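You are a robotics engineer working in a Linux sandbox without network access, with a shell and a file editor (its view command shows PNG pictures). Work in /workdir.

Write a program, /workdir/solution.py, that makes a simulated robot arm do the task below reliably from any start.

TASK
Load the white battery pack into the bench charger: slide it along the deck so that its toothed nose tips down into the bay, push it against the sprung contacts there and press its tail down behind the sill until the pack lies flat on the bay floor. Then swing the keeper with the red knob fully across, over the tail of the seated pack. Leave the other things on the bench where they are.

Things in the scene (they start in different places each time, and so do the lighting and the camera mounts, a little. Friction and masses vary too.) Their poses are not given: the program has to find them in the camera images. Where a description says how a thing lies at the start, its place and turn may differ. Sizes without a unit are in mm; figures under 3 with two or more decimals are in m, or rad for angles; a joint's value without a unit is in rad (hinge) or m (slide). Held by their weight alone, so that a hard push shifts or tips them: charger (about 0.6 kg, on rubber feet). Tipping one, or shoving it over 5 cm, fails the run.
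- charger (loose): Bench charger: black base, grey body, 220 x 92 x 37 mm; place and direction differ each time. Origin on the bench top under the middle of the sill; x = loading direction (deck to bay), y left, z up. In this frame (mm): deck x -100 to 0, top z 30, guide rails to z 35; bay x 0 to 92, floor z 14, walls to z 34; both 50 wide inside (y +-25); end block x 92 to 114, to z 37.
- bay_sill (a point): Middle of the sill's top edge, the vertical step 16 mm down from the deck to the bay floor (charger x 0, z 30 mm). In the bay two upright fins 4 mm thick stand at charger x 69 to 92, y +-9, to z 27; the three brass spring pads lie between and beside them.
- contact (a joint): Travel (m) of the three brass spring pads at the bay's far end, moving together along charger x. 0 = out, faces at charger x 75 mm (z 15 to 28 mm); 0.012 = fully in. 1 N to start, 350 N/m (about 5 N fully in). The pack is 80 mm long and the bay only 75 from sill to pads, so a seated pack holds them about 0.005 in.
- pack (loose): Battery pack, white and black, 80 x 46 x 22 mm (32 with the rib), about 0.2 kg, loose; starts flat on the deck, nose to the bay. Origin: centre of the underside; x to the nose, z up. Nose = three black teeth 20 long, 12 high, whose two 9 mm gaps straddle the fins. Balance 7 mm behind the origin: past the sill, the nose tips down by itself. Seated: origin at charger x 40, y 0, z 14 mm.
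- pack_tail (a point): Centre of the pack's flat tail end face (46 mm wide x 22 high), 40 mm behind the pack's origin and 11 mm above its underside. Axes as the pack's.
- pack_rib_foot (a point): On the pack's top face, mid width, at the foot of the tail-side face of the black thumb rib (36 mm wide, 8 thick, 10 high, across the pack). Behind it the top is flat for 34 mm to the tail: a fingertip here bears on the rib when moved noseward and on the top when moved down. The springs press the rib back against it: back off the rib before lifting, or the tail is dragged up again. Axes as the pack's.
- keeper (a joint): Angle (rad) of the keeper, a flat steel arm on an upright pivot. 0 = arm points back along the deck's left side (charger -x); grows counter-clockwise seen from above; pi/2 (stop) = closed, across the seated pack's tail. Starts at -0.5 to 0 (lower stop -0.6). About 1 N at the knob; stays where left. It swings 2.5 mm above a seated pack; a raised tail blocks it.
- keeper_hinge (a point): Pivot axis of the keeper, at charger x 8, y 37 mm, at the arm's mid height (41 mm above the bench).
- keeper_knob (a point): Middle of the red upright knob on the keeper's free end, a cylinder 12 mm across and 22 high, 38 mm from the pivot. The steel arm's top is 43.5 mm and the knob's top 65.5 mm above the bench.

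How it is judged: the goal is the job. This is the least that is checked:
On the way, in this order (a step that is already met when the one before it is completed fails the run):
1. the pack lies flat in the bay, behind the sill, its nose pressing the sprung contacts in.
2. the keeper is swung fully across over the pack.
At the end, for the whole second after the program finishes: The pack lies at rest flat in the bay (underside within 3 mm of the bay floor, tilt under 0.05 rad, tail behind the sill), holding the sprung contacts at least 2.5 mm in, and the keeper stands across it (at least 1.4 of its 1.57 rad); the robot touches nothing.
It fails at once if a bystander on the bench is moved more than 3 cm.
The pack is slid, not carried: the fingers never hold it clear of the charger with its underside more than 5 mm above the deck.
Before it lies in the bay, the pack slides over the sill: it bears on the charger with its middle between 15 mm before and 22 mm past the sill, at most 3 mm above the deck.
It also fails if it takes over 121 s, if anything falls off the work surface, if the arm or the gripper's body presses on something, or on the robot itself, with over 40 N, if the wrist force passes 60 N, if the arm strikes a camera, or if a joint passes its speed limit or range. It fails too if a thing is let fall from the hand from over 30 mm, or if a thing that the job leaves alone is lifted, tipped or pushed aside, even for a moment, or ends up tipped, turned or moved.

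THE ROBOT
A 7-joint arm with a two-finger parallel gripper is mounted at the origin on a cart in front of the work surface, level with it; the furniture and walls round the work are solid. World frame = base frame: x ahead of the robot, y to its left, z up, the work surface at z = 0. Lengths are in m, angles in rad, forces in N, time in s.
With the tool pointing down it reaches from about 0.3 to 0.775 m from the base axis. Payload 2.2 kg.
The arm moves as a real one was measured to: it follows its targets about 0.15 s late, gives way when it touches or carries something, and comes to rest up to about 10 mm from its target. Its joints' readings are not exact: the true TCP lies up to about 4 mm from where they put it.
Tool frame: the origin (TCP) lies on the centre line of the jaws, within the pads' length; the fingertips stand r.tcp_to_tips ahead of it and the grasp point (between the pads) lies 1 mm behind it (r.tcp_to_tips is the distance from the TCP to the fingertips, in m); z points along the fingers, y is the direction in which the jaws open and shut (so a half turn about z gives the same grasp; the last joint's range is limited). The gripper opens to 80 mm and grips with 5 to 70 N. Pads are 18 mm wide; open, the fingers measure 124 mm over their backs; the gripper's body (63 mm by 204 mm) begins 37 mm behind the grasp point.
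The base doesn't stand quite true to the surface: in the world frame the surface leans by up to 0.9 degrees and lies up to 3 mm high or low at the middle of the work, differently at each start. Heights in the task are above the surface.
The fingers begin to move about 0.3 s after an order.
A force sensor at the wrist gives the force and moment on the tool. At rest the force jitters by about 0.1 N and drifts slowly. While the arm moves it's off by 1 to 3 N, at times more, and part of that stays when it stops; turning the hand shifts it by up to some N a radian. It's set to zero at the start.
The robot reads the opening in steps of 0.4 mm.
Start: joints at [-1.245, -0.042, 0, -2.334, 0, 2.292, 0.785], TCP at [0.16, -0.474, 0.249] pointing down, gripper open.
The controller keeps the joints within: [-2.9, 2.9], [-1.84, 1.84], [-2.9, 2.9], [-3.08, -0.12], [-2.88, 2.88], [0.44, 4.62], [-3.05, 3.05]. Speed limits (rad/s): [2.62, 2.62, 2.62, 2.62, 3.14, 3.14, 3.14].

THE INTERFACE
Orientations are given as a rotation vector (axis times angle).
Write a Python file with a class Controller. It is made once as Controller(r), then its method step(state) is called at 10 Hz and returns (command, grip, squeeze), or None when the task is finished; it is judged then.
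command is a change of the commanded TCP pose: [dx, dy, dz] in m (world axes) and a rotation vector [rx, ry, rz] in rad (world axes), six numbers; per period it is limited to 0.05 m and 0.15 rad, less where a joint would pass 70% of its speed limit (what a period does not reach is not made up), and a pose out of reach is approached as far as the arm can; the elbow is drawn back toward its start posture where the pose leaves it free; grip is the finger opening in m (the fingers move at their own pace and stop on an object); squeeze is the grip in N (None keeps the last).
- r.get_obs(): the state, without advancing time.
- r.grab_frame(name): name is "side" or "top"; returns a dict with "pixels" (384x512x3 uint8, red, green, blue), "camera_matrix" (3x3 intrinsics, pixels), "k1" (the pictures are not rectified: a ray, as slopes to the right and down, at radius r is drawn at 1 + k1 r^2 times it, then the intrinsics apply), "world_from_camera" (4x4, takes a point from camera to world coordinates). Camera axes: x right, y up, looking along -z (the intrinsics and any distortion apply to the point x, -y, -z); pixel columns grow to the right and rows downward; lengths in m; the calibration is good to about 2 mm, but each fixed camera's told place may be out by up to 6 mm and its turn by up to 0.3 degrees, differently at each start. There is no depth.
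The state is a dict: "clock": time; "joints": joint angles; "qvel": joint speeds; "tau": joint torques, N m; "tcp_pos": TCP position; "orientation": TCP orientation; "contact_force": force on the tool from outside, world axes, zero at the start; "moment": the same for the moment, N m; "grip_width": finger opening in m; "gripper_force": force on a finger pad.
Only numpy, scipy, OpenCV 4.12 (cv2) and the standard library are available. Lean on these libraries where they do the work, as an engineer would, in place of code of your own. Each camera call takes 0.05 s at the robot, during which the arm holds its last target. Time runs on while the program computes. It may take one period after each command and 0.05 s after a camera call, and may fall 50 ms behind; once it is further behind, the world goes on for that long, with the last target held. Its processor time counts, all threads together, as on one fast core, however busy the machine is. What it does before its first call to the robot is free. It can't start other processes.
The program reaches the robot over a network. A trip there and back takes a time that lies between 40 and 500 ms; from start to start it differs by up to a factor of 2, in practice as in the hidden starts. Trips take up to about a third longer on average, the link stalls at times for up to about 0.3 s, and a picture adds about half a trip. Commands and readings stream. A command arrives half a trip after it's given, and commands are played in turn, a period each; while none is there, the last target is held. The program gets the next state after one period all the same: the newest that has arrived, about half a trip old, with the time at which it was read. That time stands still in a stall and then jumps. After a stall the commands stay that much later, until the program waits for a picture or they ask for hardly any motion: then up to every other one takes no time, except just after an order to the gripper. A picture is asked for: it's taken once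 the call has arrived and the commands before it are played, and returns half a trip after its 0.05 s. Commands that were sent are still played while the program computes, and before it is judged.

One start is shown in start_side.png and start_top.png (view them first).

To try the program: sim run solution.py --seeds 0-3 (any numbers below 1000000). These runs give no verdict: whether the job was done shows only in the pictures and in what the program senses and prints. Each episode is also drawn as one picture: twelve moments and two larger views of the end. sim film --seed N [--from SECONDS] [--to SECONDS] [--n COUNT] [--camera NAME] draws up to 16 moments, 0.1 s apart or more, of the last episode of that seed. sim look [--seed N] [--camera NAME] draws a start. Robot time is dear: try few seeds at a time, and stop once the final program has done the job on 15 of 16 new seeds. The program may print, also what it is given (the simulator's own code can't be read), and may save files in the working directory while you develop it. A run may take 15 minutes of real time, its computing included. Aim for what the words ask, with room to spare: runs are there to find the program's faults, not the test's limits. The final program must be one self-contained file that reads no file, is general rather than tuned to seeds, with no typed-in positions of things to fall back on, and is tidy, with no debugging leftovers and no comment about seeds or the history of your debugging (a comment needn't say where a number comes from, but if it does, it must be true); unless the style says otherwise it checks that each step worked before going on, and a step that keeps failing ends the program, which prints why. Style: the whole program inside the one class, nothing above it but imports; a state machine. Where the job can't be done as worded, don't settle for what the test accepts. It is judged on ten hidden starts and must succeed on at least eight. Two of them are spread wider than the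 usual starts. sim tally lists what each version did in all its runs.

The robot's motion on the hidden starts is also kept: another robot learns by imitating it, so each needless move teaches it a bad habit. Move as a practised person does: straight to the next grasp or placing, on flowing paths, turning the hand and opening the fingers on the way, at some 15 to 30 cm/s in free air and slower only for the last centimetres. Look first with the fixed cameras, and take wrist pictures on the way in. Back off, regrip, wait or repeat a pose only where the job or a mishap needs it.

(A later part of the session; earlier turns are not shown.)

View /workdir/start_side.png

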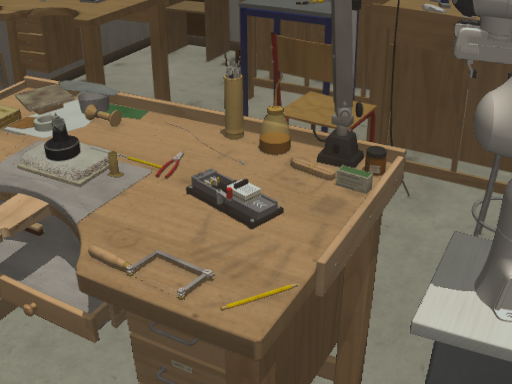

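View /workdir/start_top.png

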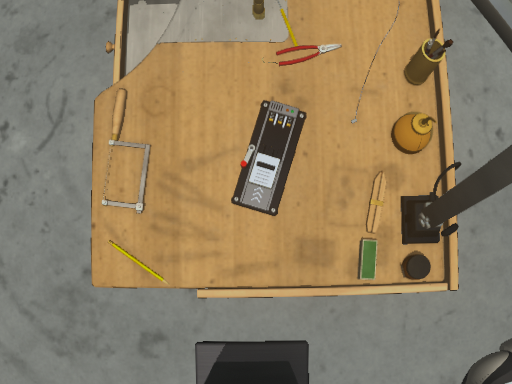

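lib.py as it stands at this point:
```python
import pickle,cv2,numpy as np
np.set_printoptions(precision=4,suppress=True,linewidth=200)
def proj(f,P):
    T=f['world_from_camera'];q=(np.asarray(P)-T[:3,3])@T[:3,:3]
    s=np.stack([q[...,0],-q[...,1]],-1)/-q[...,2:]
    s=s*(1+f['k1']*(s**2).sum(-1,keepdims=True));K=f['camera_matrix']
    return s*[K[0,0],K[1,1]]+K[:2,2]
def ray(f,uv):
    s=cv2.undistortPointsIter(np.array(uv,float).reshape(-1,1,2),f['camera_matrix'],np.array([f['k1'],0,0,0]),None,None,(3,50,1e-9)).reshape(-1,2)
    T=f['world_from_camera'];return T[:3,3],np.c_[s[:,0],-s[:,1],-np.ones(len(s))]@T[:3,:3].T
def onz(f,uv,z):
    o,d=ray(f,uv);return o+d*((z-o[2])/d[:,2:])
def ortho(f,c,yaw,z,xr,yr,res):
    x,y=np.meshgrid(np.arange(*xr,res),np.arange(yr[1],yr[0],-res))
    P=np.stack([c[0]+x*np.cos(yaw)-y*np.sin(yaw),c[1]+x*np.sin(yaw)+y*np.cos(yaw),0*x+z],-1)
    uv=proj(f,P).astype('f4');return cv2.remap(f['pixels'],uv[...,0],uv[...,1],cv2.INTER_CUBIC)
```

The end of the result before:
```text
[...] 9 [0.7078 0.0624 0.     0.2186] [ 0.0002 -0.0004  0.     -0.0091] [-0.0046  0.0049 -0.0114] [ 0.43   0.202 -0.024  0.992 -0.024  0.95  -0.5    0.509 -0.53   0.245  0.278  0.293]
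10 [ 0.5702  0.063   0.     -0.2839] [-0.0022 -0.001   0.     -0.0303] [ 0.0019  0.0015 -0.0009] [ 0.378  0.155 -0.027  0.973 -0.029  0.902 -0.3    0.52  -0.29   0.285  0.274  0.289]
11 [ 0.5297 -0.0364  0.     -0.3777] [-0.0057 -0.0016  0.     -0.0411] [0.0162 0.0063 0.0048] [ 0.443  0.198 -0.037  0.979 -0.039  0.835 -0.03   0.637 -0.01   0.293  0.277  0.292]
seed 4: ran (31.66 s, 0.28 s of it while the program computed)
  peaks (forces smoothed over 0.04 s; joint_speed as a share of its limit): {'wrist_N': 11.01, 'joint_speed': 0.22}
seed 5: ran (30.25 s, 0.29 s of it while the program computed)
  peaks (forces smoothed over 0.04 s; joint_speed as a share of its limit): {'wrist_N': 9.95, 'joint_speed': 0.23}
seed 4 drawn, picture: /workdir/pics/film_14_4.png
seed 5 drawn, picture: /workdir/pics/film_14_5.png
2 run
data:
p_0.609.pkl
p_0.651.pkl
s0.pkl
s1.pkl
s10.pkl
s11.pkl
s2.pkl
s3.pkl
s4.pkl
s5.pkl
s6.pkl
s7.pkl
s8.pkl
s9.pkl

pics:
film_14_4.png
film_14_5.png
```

```bash
cd /workdir; cat > v5.py <<'E'
from lib import *
import sys
from scipy.spatial.transform import Rotation as Ro
rows=[]
for fn in sys.argv[1:]:
    log,pics,p,s,px=pickle.load(open(fn,'rb'));R=Ro.from_euler('z',p[3]).as_matrix();print(fn,px)
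    for i,(st,c,y) in enumerate(log):
        if i>28 and i%2==0:print(i,'%.2f'%st['clock'],((c-p[:3])@R*1e3-[0,0,8]).round(1),((st['tcp_pos']-p[:3])@R*1e3-[0,0,8]).round(1),(st['contact_force']@R).round(1),((Ro.from_rotvec(st['orientation'])*Ro.from_euler('xz',[np.pi,y]).inv()).as_rotvec()).round(3))
    A=[];B=[]
    for d in pics[1:]:
        u,v=proj(d['side'],p[:3]+[0,0,.08]).astype(int);A.append(cv2.resize(d['side']['pixels'][v-50:v+50,u-50:u+50],None,fx=4,fy=4,interpolation=cv2.INTER_CUBIC))
        u,v=proj(d['top'],p[:3]).astype(int);B.append(cv2.resize(d['top']['pixels'][v-80:v+80,u-80:u+80],None,fx=2.5,fy=2.5,interpolation=cv2.INTER_CUBIC))
    rows+=[np.hstack(A),np.hstack(B)]
cv2.imwrite('top.png',np.vstack(rows)[...,::-1])
E
python3 v5.py data/p_*
```

View /workdir/top.png

View /workdir/pics/film_14_4.png

```text
data/p_0.609.pkl -0.025999999999999968
30 4.62 [-54.7  -4.9  97.8] [-118. -117.  185.] [ 0.8 -2.1  0.1] [ 0.007  0.01  -0.267]
32 4.86 [-51.2  -1.1  88.4] [-102.8  -71.6  169.1] [1.2 2.4 2.9] [ 0.001  0.005 -0.212]
34 5.05 [-50.  -0.  85.] [-89.4 -42.9 148.3] [ 0.8  1.8 -1.2] [ 0.007  0.009 -0.161]
36 5.26 [-50.  -0.  85.] [-75.9 -25.  126.7] [ 2.4 -0.3 -0.4] [ 0.011  0.014 -0.106]
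38 5.45 [-50.  -0.  85.] [-67.8 -12.8 110.2] [ 0.5 -0.4 -1.3] [ 0.011  0.017 -0.072]
40 5.65 [-50.  -0.  85.] [-61.9  -6.3  97.2] [ 1.2  0.8 -0.2] [ 0.009  0.019 -0.049]
42 5.85 [-50.  -0.  85.] [-58.1  -3.9  89.3] [ 0.5 -0.4 -0.3] [ 0.007  0.019 -0.029]
44 6.05 [-50.  -0.  85.] [-56.2  -3.8  87.3] [ 1.3  0.2 -0.2] [-0.     0.018 -0.018]
46 6.25 [-50.  -0.  85.] [-55.2  -4.3  86.8] [ 0.8 -0.3 -0. ] [-0.008  0.017 -0.012]
48 6.45 [-50.  -0.  84.] [-54.8  -4.5  86.1] [ 1.1 -0.2 -0. ] [-0.011  0.017 -0.009]
50 8.47 [-50.  -0.  82.] [-53.7  -3.9  84.5] [0.9 0.  0.1] [-0.011  0.018 -0.008]
52 8.67 [-50.  -0.  80.] [-53.7  -3.9  84.5] [ 1.  -0.1  0.1] [-0.011  0.018 -0.008]
54 8.87 [-50.  -0.  78.] [-53.7  -3.9  84.5] [ 1.1  0.  -0.1] [-0.011  0.018 -0.008]
56 9.06 [-50.  -0.  76.] [-53.7  -4.1  84.3] [ 1.  -0.   0.2] [-0.011  0.018 -0.008]
58 9.26 [-50.  -0.  74.] [-53.8  -4.1  83.8] [ 1.1 -0.1  0.5] [-0.011  0.018 -0.008]
60 9.46 [-50.  -0.  72.] [-53.9  -4.1  83. ] [ 0.9 -0.3  0.5] [-0.012  0.019 -0.008]
62 9.67 [-50.  -0.  70.] [-54.   -4.2  80.8] [ 1.3 -0.1  0.5] [-0.011  0.019 -0.008]
64 9.86 [-50.  -0.  68.] [-54.1  -4.2  78.9] [ 1.1 -0.4  0.4] [-0.011  0.019 -0.008]
66 10.06 [-50.  -0.  66.] [-54.2  -4.2  77. ] [ 0.8 -0.2 -0. ] [-0.011  0.019 -0.008]
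68 10.27 [-50.  -0.  64.] [-54.3  -4.2  74.9] [ 0.8  0.1 -0.1] [-0.01   0.019 -0.008]
70 10.46 [-50.  -0.  62.] [-54.5  -4.2  73. ] [ 0.8 -0.3 -0. ] [-0.01   0.019 -0.008]
72 10.65 [-50.  -0.  60.] [-54.6  -4.2  71.2] [ 0.8 -0.5 -0.1] [-0.01   0.019 -0.008]
74 10.84 [-50.  -0.  58.] [-54.7  -4.2  69.3] [ 1.1 -0.5  0. ] [-0.01   0.019 -0.008]
76 11.06 [-50.  -0.  56.] [-54.9  -4.3  67.1] [0.8 0.3 0.3] [-0.009  0.019 -0.008]
78 11.26 [-50.  -0.  54.] [-55.   -4.3  65.2] [ 0.9 -0.1  0.4] [-0.009  0.019 -0.008]
80 11.47 [-50.  -0.  52.] [-55.2  -4.3  63.1] [ 1.  -0.2  0.2] [-0.009  0.019 -0.008]
82 11.67 [-50.  -0.  50.] [-55.4  -4.4  61.2] [ 1.2  0.4 -0.2] [-0.009  0.019 -0.008]
84 11.87 [-50.  -0.  48.] [-55.6  -4.4  59.2] [ 1.  -0.3  0.3] [-0.008  0.019 -0.008]
86 12.07 [-50.  -0.  46.] [-55.8  -4.5  57.3] [1.  0.2 0.1] [-0.008  0.019 -0.008]
88 12.26 [-50.  -0.  46.] [-55.7  -4.4  57. ] [ 0.1 -0.   3. ] [-0.008  0.018 -0.008]
90 12.47 [-50.  -0.  46.] [-55.7  -4.4  56.9] [-0.5 -0.7  4.7] [-0.008  0.018 -0.008]
92 12.67 [-50.  -0.  46.] [-55.7  -4.4  56.8] [-1.1 -0.9  6.7] [-0.008  0.018 -0.008]
94 12.84 [-50.  -0.  46.] [-55.7  -4.4  56.8] [-1.5 -1.2  8.2] [-0.008  0.018 -0.008]
96 13.06 [-50.  -0.  46.] [-55.7  -4.3  56.8] [-1.4 -1.2  7.5] [-0.008  0.018 -0.008]
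98 14.94 [-46.  -0.  46.] [-55.5  -4.2  56.8] [-1.4 -1.2  8.1] [-0.008  0.017 -0.008]
100 15.14 [-42.  -0.  46.] [-55.5  -4.2  56.8] [-1.3 -0.8  8.2] [-0.008  0.017 -0.008]
102 15.33 [-38.  -0.  46.] [-55.5  -4.2  56.8] [-1.2 -1.1  8.2] [-0.008  0.017 -0.008]
104 15.54 [-34.  -0.  46.] [-55.4  -4.2  56.8] [-1.2 -0.7  6.9] [-0.007  0.017 -0.008]
106 15.74 [-30.  -0.  46.] [-52.4  -3.9  56.8] [-1.4 -0.7  6.4] [-0.006  0.014 -0.008]
108 15.93 [-26.  -0.  46.] [-48.   -3.7  56.8] [-1.  -0.1  7. ] [-0.006  0.009 -0.008]
110 16.14 [-22.  -0.  46.] [-43.6  -3.4  56.7] [-1.6 -0.3  6.9] [-0.006  0.005 -0.008]
112 16.33 [-18.  -0.  46.] [-39.3  -3.2  56.7] [-1.2 -0.2  7.1] [-0.006  0.    -0.008]
114 16.54 [-14.  -0.  46.] [-34.6  -3.   56.7] [-1.1 -0.9  7.5] [-0.006 -0.005 -0.008]
116 16.71 [-10.  -0.  46.] [-30.9  -2.8  56.7] [-1.  -0.3  7.6] [-0.007 -0.009 -0.008]
118 16.94 [-6. -0. 46.] [-25.6  -2.8  56.7] [-1.5 -0.1  8.2] [-0.007 -0.015 -0.008]
120 17.14 [-2. -0. 46.] [-21.3  -2.8  56.7] [-1.5 -0.4  7.7] [-0.008 -0.018 -0.007]
122 17.34 [ 2. -0. 46.] [-17.5  -2.8  56.7] [-1.5 -0.3  8. ] [-0.008 -0.018 -0.007]
124 17.52 [ 6. -0. 46.] [-14.3  -2.8  56.7] [-1.8 -0.3  7.9] [-0.009 -0.018 -0.007]
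126 17.73 [10. -0. 46.] [-10.4  -2.7  56.7] [-1.4 -0.2  7.7] [-0.009 -0.017 -0.007]
128 17.94 [14.  -0.  45.2] [-6.1 -2.7 56.8] [-1.7 -0.5  7.8] [-0.01  -0.017 -0.007]
130 18.13 [18.  -0.  44.4] [-1.7 -2.7 57.6] [-0.7 -0.7  8.9] [-0.011 -0.019 -0.007]
132 18.33 [22.  -0.  43.6] [ 4.2 -2.7 58. ] [ 0.9 -1.1  7.6] [-0.012 -0.024 -0.008]
134 18.53 [26.  -0.  42.8] [ 8.3 -2.7 57. ] [ 0.8 -1.1  7.8] [-0.013 -0.023 -0.007]
136 18.73 [30. -0. 42.] [10.4 -2.6 56.6] [-1.5 -1.1  8.4] [-0.014 -0.018 -0.007]
138 18.94 [34. -0. 42.] [13.  -2.6 56. ] [-2.6 -1.5  9.4] [-0.014 -0.015 -0.007]
140 19.14 [34. -0. 42.] [15.9 -2.8 52. ] [ 1.3 -0.1  0.1] [-0.014 -0.011 -0.007]
142 19.33 [34. -0. 42.] [21.1 -2.9 44.3] [ 1.5 -0.9  0.3] [-0.015 -0.009 -0.007]
144 19.53 [34. -0. 42.] [26.7 -2.2 44.6] [ 0.7 -0.3  0.2] [-0.015 -0.016 -0.007]
146 19.73 [34. -0. 42.] [30.2 -2.3 45.1] [ 0.8 -0.4  0. ] [-0.015 -0.016 -0.007]
148 19.93 [34.  -0.  41.7] [30.8 -2.2 44.4] [ 0.7 -0.1  0.1] [-0.015 -0.015 -0.007]
150 21.84 [34.  -0.  39.4] [30.9 -2.2 44.4] [0.7 0.  0.3] [-0.015 -0.015 -0.007]
152 22.06 [34. -0. 36.] [30.9 -2.2 44.4] [ 1.  -0.   0.1] [-0.015 -0.015 -0.007]
154 22.25 [34.  -0.  32.6] [30.9 -2.2 44.4] [0.8 0.2 0.3] [-0.015 -0.015 -0.007]
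156 22.45 [34.  -0.  30.3] [30.8 -2.3 44.1] [ 0.7  0.4 -0.1] [-0.015 -0.015 -0.007]
158 22.66 [34. -0. 30.] [30.  -2.5 41.6] [ 0.8 -0.1 -0.1] [-0.015 -0.011 -0.007]
160 22.86 [34. -0. 30.] [29.9 -2.5 40.8] [-1.2 -1.   4.1] [-0.015 -0.01  -0.007]
162 23.06 [34. -0. 30.] [29.9 -2.5 40.7] [-1.8 -1.1  6.9] [-0.015 -0.01  -0.007]
164 23.24 [34. -0. 30.] [29.9 -2.5 40.7] [-1.7 -1.5  8.3] [-0.015 -0.01  -0.006]
166 23.46 [33.6 -0.  30.1] [29.9 -2.5 40.6] [-1.9 -1.7  8.3] [-0.015 -0.01  -0.006]
168 25.32 [30.5 -0.  30.4] [29.9 -2.5 40.6] [-2.  -1.3  7.9] [-0.015 -0.01  -0.006]
170 25.50 [26. -0. 31.] [29.9 -2.5 40.6] [-1.7 -1.4  8.1] [-0.015 -0.01  -0.006]
172 25.71 [21.5 -0.  31.6] [29.9 -2.5 40.7] [-1.7 -1.4  8.2] [-0.015 -0.01  -0.006]
174 25.89 [18.4  0.  31.9] [29.9 -2.5 40.6] [-1.7 -1.4  8.3] [-0.015 -0.01  -0.006]
176 26.11 [18. -0. 32.] [29.8 -2.6 40.6] [-0.6 -1.   9.3] [-0.015 -0.009 -0.006]
178 26.32 [18. -0. 32.] [29.6 -2.6 40.5] [ 1.5 -0.2 10.4] [-0.015 -0.009 -0.006]
180 26.52 [18. -0. 32.] [29.5 -2.6 40.4] [ 3.8 -0.6 10.4] [-0.015 -0.009 -0.006]
182 26.70 [18. -0. 37.] [29.4 -2.6 40.4] [ 5.6 -0.3  9.4] [-0.015 -0.009 -0.006]
184 26.92 [18.  -0.  48.9] [29.4 -2.6 40.4] [ 5.6 -0.4  9.7] [-0.015 -0.009 -0.006]
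186 27.11 [18.  -0.  63.1] [29.4 -2.6 40.4] [ 5.8 -0.5  9.8] [-0.015 -0.009 -0.006]
188 27.32 [18. -0. 75.] [29.5 -2.6 40.4] [ 5.8 -0.5  8.5] [-0.015 -0.009 -0.006]
190 27.51 [18. -0. 80.] [29.  -2.5 40.7] [ 4.1 -0.1  2.9] [-0.015 -0.009 -0.006]
192 27.72 [18. -0. 80.] [24.8 -2.1 43.9] [ 0.9 -0.3 -0.8] [-0.015 -0.007 -0.003]
194 27.91 [18. -0. 80.] [26.2 -1.5 58.7] [1.3 0.  1. ] [-0.015 -0.016 -0.003]
196 28.12 [18. -0. 80.] [25.3 -1.9 72.7] [0.9 0.3 0.3] [-0.015 -0.016 -0.004]
198 28.32 [18. -0. 80.] [24.1 -2.3 76.5] [ 1.2 -0.7  0.2] [-0.015 -0.014 -0.004]
data/p_0.651.pkl -0.03899999999999998
30 4.38 [-68.6  -3.8  97.8] [-125.2  -42.4  160.5] [ 1.3 -0.6  0.9] [ 0.011  0.006 -0.204]
32 4.58 [-64.3  -0.9  88.4] [-105.3  -24.5  140.3] [ 0.3 -0.3  0.4] [ 0.013  0.01  -0.169]
34 4.78 [-63.  -0.  85.] [-91.1 -12.7 121.8] [-2.1 -0.9 -0.2] [ 0.012  0.013 -0.133]
36 4.98 [-63.  -0.  85.] [-80.5  -5.4 105.2] [-1.1 -0.5 -0.4] [ 0.013  0.016 -0.083]
38 5.18 [-63.  -0.  85.] [-74.3  -2.   93.7] [ 0.3 -1.2  0.6] [ 0.013  0.017 -0.047]
40 5.38 [-63.  -0.  85.] [-71.   -1.2  88. ] [-0.2 -0.4 -0.8] [ 0.008  0.017 -0.025]
42 5.58 [-63.  -0.  85.] [-69.7  -1.9  87.3] [ 0.1 -0.8 -0.2] [ 0.001  0.017 -0.016]
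44 5.78 [-63.  -0.  85.] [-69.2  -2.7  86.8] [-0.2 -0.6 -0. ] [-0.007  0.017 -0.01 ]
46 5.98 [-63.  -0.  85.] [-68.9  -2.8  86.3] [-0.5 -0.9  0. ] [-0.008  0.017 -0.009]
48 6.18 [-63.  -0.  84.] [-68.5  -2.7  85.9] [-0.2 -1.  -0.1] [-0.008  0.017 -0.009]
50 7.69 [-63.  -0.  82.] [-67.9  -2.6  85. ] [-0.5 -0.8 -0.2] [-0.008  0.018 -0.008]
52 7.89 [-63.  -0.  80.] [-67.8  -2.6  85.1] [-0.6 -0.9 -0. ] [-0.008  0.018 -0.008]
54 8.09 [-63.  -0.  78.] [-67.9  -2.7  85. ] [ 0.  -0.9  0. ] [-0.008  0.018 -0.008]
56 8.30 [-63.  -0.  76.] [-68.   -2.8  84.6] [-0.3 -0.8  0.2] [-0.008  0.019 -0.009]
58 8.49 [-63.  -0.  74.] [-68.1  -2.7  84. ] [-0.3 -0.7 -0.1] [-0.008  0.019 -0.009]
60 8.69 [-63.  -0.  72.] [-68.2  -2.7  81.8] [ 0.  -1.1 -0.4] [-0.008  0.019 -0.008]
62 8.88 [-63.  -0.  70.] [-68.3  -2.7  79.7] [-0.5 -0.7  0.5] [-0.008  0.019 -0.008]
64 9.09 [-63.  -0.  68.] [-68.4  -2.6  77.8] [-0.7 -0.8  0.1] [-0.007  0.019 -0.008]
66 9.30 [-63.  -0.  66.] [-68.5  -2.6  75.7] [-0.3 -1.   0.3] [-0.007  0.019 -0.008]
68 9.49 [-63.  -0.  64.] [-68.6  -2.6  73.8] [-0.3 -0.9  0.4] [-0.007  0.019 -0.008]
70 9.69 [-63.  -0.  62.] [-68.8  -2.6  71.9] [-0.2 -0.8  0.3] [-0.007  0.019 -0.008]
72 9.89 [-63.  -0.  60.] [-68.9  -2.6  69.9] [-0.6 -0.6  0.4] [-0.006  0.019 -0.008]
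74 10.10 [-63.  -0.  58.] [-69.1  -2.6  67.8] [-0.5 -0.5  0.3] [-0.006  0.019 -0.008]
76 10.28 [-63.  -0.  56.] [-69.2  -2.6  66. ] [-0.3 -1.4 -0.3] [-0.006  0.019 -0.008]
78 10.50 [-63.  -0.  54.] [-69.4  -2.6  63.9] [-0.4 -0.2  0.2] [-0.006  0.019 -0.008]
80 10.70 [-63.  -0.  52.] [-69.6  -2.5  61.9] [-0.7 -1.1  0.1] [-0.006  0.019 -0.008]
82 10.89 [-63.  -0.  50.] [-69.7  -2.5  60.1] [-0.6 -1.  -0. ] [-0.005  0.019 -0.008]
84 11.09 [-63.  -0.  48.] [-69.9  -2.5  58.1] [-0.2 -0.8  0.1] [-0.005  0.019 -0.008]
86 11.29 [-63.  -0.  46.] [-70.1  -2.5  56.2] [-0.7 -0.5  0.1] [-0.005  0.019 -0.008]
88 11.49 [-63.  -0.  44.] [-70.2  -2.5  54.2] [-0.6 -0.5  0. ] [-0.005  0.019 -0.008]
90 11.68 [-63.  -0.  44.] [-70.1  -2.5  53.3] [-1.5 -1.   2.3] [-0.005  0.018 -0.008]
92 11.89 [-63.  -0.  44.] [-70.1  -2.5  53.2] [-1.7 -1.   3.9] [-0.005  0.018 -0.008]
94 12.10 [-63.  -0.  44.] [-70.1  -2.5  53.2] [-2.2 -1.   5.9] [-0.004  0.018 -0.008]
96 12.28 [-63.  -0.  44.] [-70.1  -2.5  53.1] [-2.3 -1.1  6.2] [-0.004  0.019 -0.008]
98 12.50 [-63.  -0.  44.] [-70.1  -2.5  53.1] [-2.5 -1.2  6.7] [-0.004  0.019 -0.008]
100 14.03 [-59.   0.  44.] [-70.1  -2.5  53.1] [-3.1 -1.2  7.5] [-0.004  0.019 -0.007]
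102 14.22 [-55.  -0.  44.] [-70.1  -2.5  53.1] [-3.5 -1.4  7.7] [-0.004  0.019 -0.007]
104 14.43 [-51.   0.  44.] [-70.1  -2.4  53.1] [-3.5 -1.1  7.6] [-0.004  0.018 -0.007]
106 14.62 [-47.   0.  44.] [-68.4  -2.2  53.2] [-2.4 -0.6  5.3] [-0.004  0.016 -0.008]
108 14.82 [-43.   0.  44.] [-64.   -2.2  53.2] [-2.8 -1.4  5.5] [-0.004  0.011 -0.008]
110 15.03 [-39.   0.  44.] [-59.5  -2.2  53.2] [-2.6 -0.3  5.9] [-0.004  0.006 -0.008]
112 15.21 [-35.  -0.  44.] [-55.4  -2.1  53.2] [-3.4 -1.1  5.5] [-0.005  0.001 -0.008]
114 15.42 [-31.   0.  44.] [-50.7  -2.1  53.2] [-2.7 -0.9  5.6] [-0.005 -0.005 -0.008]
116 15.62 [-27.   0.  44.] [-46.2  -2.   53.2] [-3.1 -0.3  5.4] [-0.005 -0.01  -0.008]
118 15.82 [-23.   0.  44.] [-41.7  -2.   53.2] [-2.6 -1.1  6.2] [-0.006 -0.015 -0.008]
120 16.02 [-19.   0.  44.] [-37.6  -2.   53.2] [-2.9 -1.1  6.2] [-0.006 -0.016 -0.008]
122 16.23 [-15.  -0.  44.] [-33.5  -1.9  53.3] [-2.8 -1.1  5.9] [-0.006 -0.016 -0.008]
124 16.42 [-11.  -0.  44.] [-29.7  -1.9  53.2] [-2.8 -1.3  6.5] [-0.006 -0.016 -0.008]
126 16.62 [-7. -0. 44.] [-25.6  -1.9  53.3] [-2.8 -0.7  5.8] [-0.006 -0.016 -0.009]
128 16.82 [-3.  0. 44.] [-21.6  -1.9  53.3] [-3.2 -0.9  6.5] [-0.006 -0.016 -0.009]
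130 17.02 [ 1. -0. 44.] [-17.7  -2.   53.3] [-2.9 -0.2  6.9] [-0.006 -0.015 -0.009]
132 17.20 [ 5.  0. 44.] [-14.2  -2.   53.3] [-2.7 -1.   6. ] [-0.006 -0.015 -0.009]
134 17.42 [ 9.  0. 44.] [-9.8 -2.  53.4] [-3.3 -0.8  6.7] [-0.006 -0.015 -0.009]
136 17.62 [13.  -0.  43.4] [-5.5 -2.  54. ] [-3.1 -1.   7.1] [-0.006 -0.016 -0.009]
138 17.82 [17.  -0.  42.6] [-0.  -2.1 55.4] [-1.3 -0.8  5.5] [-0.007 -0.02  -0.009]
140 18.02 [21.   0.  41.8] [ 4.3 -2.2 54.3] [-0.9 -0.6  7. ] [-0.007 -0.021 -0.009]
142 18.23 [25.  0. 41.] [ 7.7 -2.2 53.5] [-3.  -1.   7.1] [-0.007 -0.018 -0.009]
144 18.41 [29.  -0.  40.2] [ 9.7 -2.4 53.1] [-3.7 -1.1  7.7] [-0.006 -0.013 -0.009]
146 18.60 [33. -0. 40.] [12.2 -2.6 52.5] [-4.1 -0.9  7.5] [-0.006 -0.01  -0.008]
148 18.82 [35. -0. 40.] [16.9 -2.8 45.2] [-0.6 -0.6 -0.1] [-0.006 -0.008 -0.009]
150 19.01 [35. -0. 40.] [22.7 -2.6 42.1] [-0.8 -0.6 -0.3] [-0.007 -0.013 -0.01 ]
152 19.22 [35. -0. 40.] [27.3 -2.6 43. ] [ 0.  -0.8  0.1] [-0.007 -0.016 -0.01 ]
154 19.43 [35. -0. 40.] [28.3 -2.6 43.1] [-3.1 -1.   1.5] [-0.006 -0.008 -0.009]
156 19.62 [35. -0. 40.] [28.4 -2.6 43.1] [-3.2 -0.8  1.1] [-0.006 -0.006 -0.009]
158 21.14 [35.  -0.  38.8] [28.4 -2.6 43.1] [-3.  -1.   1.5] [-0.006 -0.006 -0.009]
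160 21.33 [35.  -0.  35.8] [28.4 -2.6 43.1] [-3.  -1.   1.5] [-0.006 -0.006 -0.009]
162 21.55 [35.  -0.  32.2] [28.4 -2.6 43.1] [-2.7 -1.2  1.7] [-0.006 -0.006 -0.009]
164 21.74 [35.  -0.  29.2] [28.3 -2.6 43. ] [-3.3 -1.2  2.4] [-0.006 -0.006 -0.009]
166 21.95 [35. -0. 28.] [28.1 -2.5 41.2] [-1.6 -1.3  1.4] [-0.006 -0.004 -0.009]
168 22.14 [35. -0. 28.] [28.2 -2.5 37.5] [-5.  -0.8  4.9] [-0.005 -0.001 -0.009]
170 22.35 [35. -0. 28.] [28.2 -2.5 37.5] [-4.3 -1.   6.2] [-0.005 -0.001 -0.008]
172 22.53 [35. -0. 28.] [28.2 -2.5 37.5] [-4.7 -1.   7.2] [-0.005 -0.001 -0.008]
174 22.74 [35. -0. 28.] [28.2 -2.5 37.5] [-4.8 -1.2  7.1] [-0.005 -0.001 -0.008]
176 24.26 [33.3  0.  28.2] [28.2 -2.5 37.5] [-4.7 -1.1  7.1] [-0.005 -0.001 -0.008]
178 24.45 [29.4  0.  28.7] [28.2 -2.5 37.4] [-4.5 -1.2  7.2] [-0.005 -0.001 -0.008]
180 24.65 [24.6  0.  29.3] [28.2 -2.5 37.5] [-4.6 -1.1  7.2] [-0.005 -0.001 -0.008]
182 24.86 [20.7  0.  29.8] [28.2 -2.5 37.5] [-5.  -1.6  7. ] [-0.005 -0.001 -0.008]
184 25.04 [19.  0. 30.] [28.1 -2.5 37.4] [-3.6 -1.6  8.1] [-0.005 -0.001 -0.008]
186 25.26 [19.  0. 30.] [28.  -2.5 37.2] [-0.8 -1.4  9.5] [-0.005 -0.    -0.008]
188 25.46 [19.  0. 30.] [27.6 -2.4 37.2] [ 2.7 -1.5  8. ] [-0.005 -0.    -0.008]
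190 25.66 [19.   0.  31.4] [27.6 -2.5 37.2] [ 3.4 -1.4  8.5] [-0.005 -0.002 -0.008]
192 25.84 [19.   0.  40.8] [27.6 -2.4 37.2] [ 3.8 -1.6  8.5] [-0.005 -0.003 -0.008]
194 26.03 [19.  0. 55.] [27.6 -2.5 37.2] [ 3.3 -1.6  8.7] [-0.005 -0.003 -0.008]
196 26.25 [19.   0.  69.2] [27.6 -2.5 37.2] [ 3.6 -1.7  7.2] [-0.005 -0.003 -0.008]
198 26.46 [19.   0.  78.6] [26.7 -2.3 37.7] [ 0.9 -0.6 -0. ] [-0.005 -0.002 -0.007]
200 26.65 [19.  0. 80.] [25.  -1.3 43.8] [-0.1 -0.1 -0.5] [-0.006 -0.005 -0.006]
202 26.84 [19.  0. 80.] [26.8 -1.4 60.3] [-0.  -0.9  0. ] [-0.008 -0.016 -0.006]
204 27.06 [19.  0. 80.] [25.6 -1.6 73.7] [ 0.2 -1.1 -0.2] [-0.008 -0.016 -0.006]
206 27.26 [19.  0. 80.] [24.5 -1.7 76.6] [-0.4 -1.2  0.1] [-0.008 -0.014 -0.006]
```

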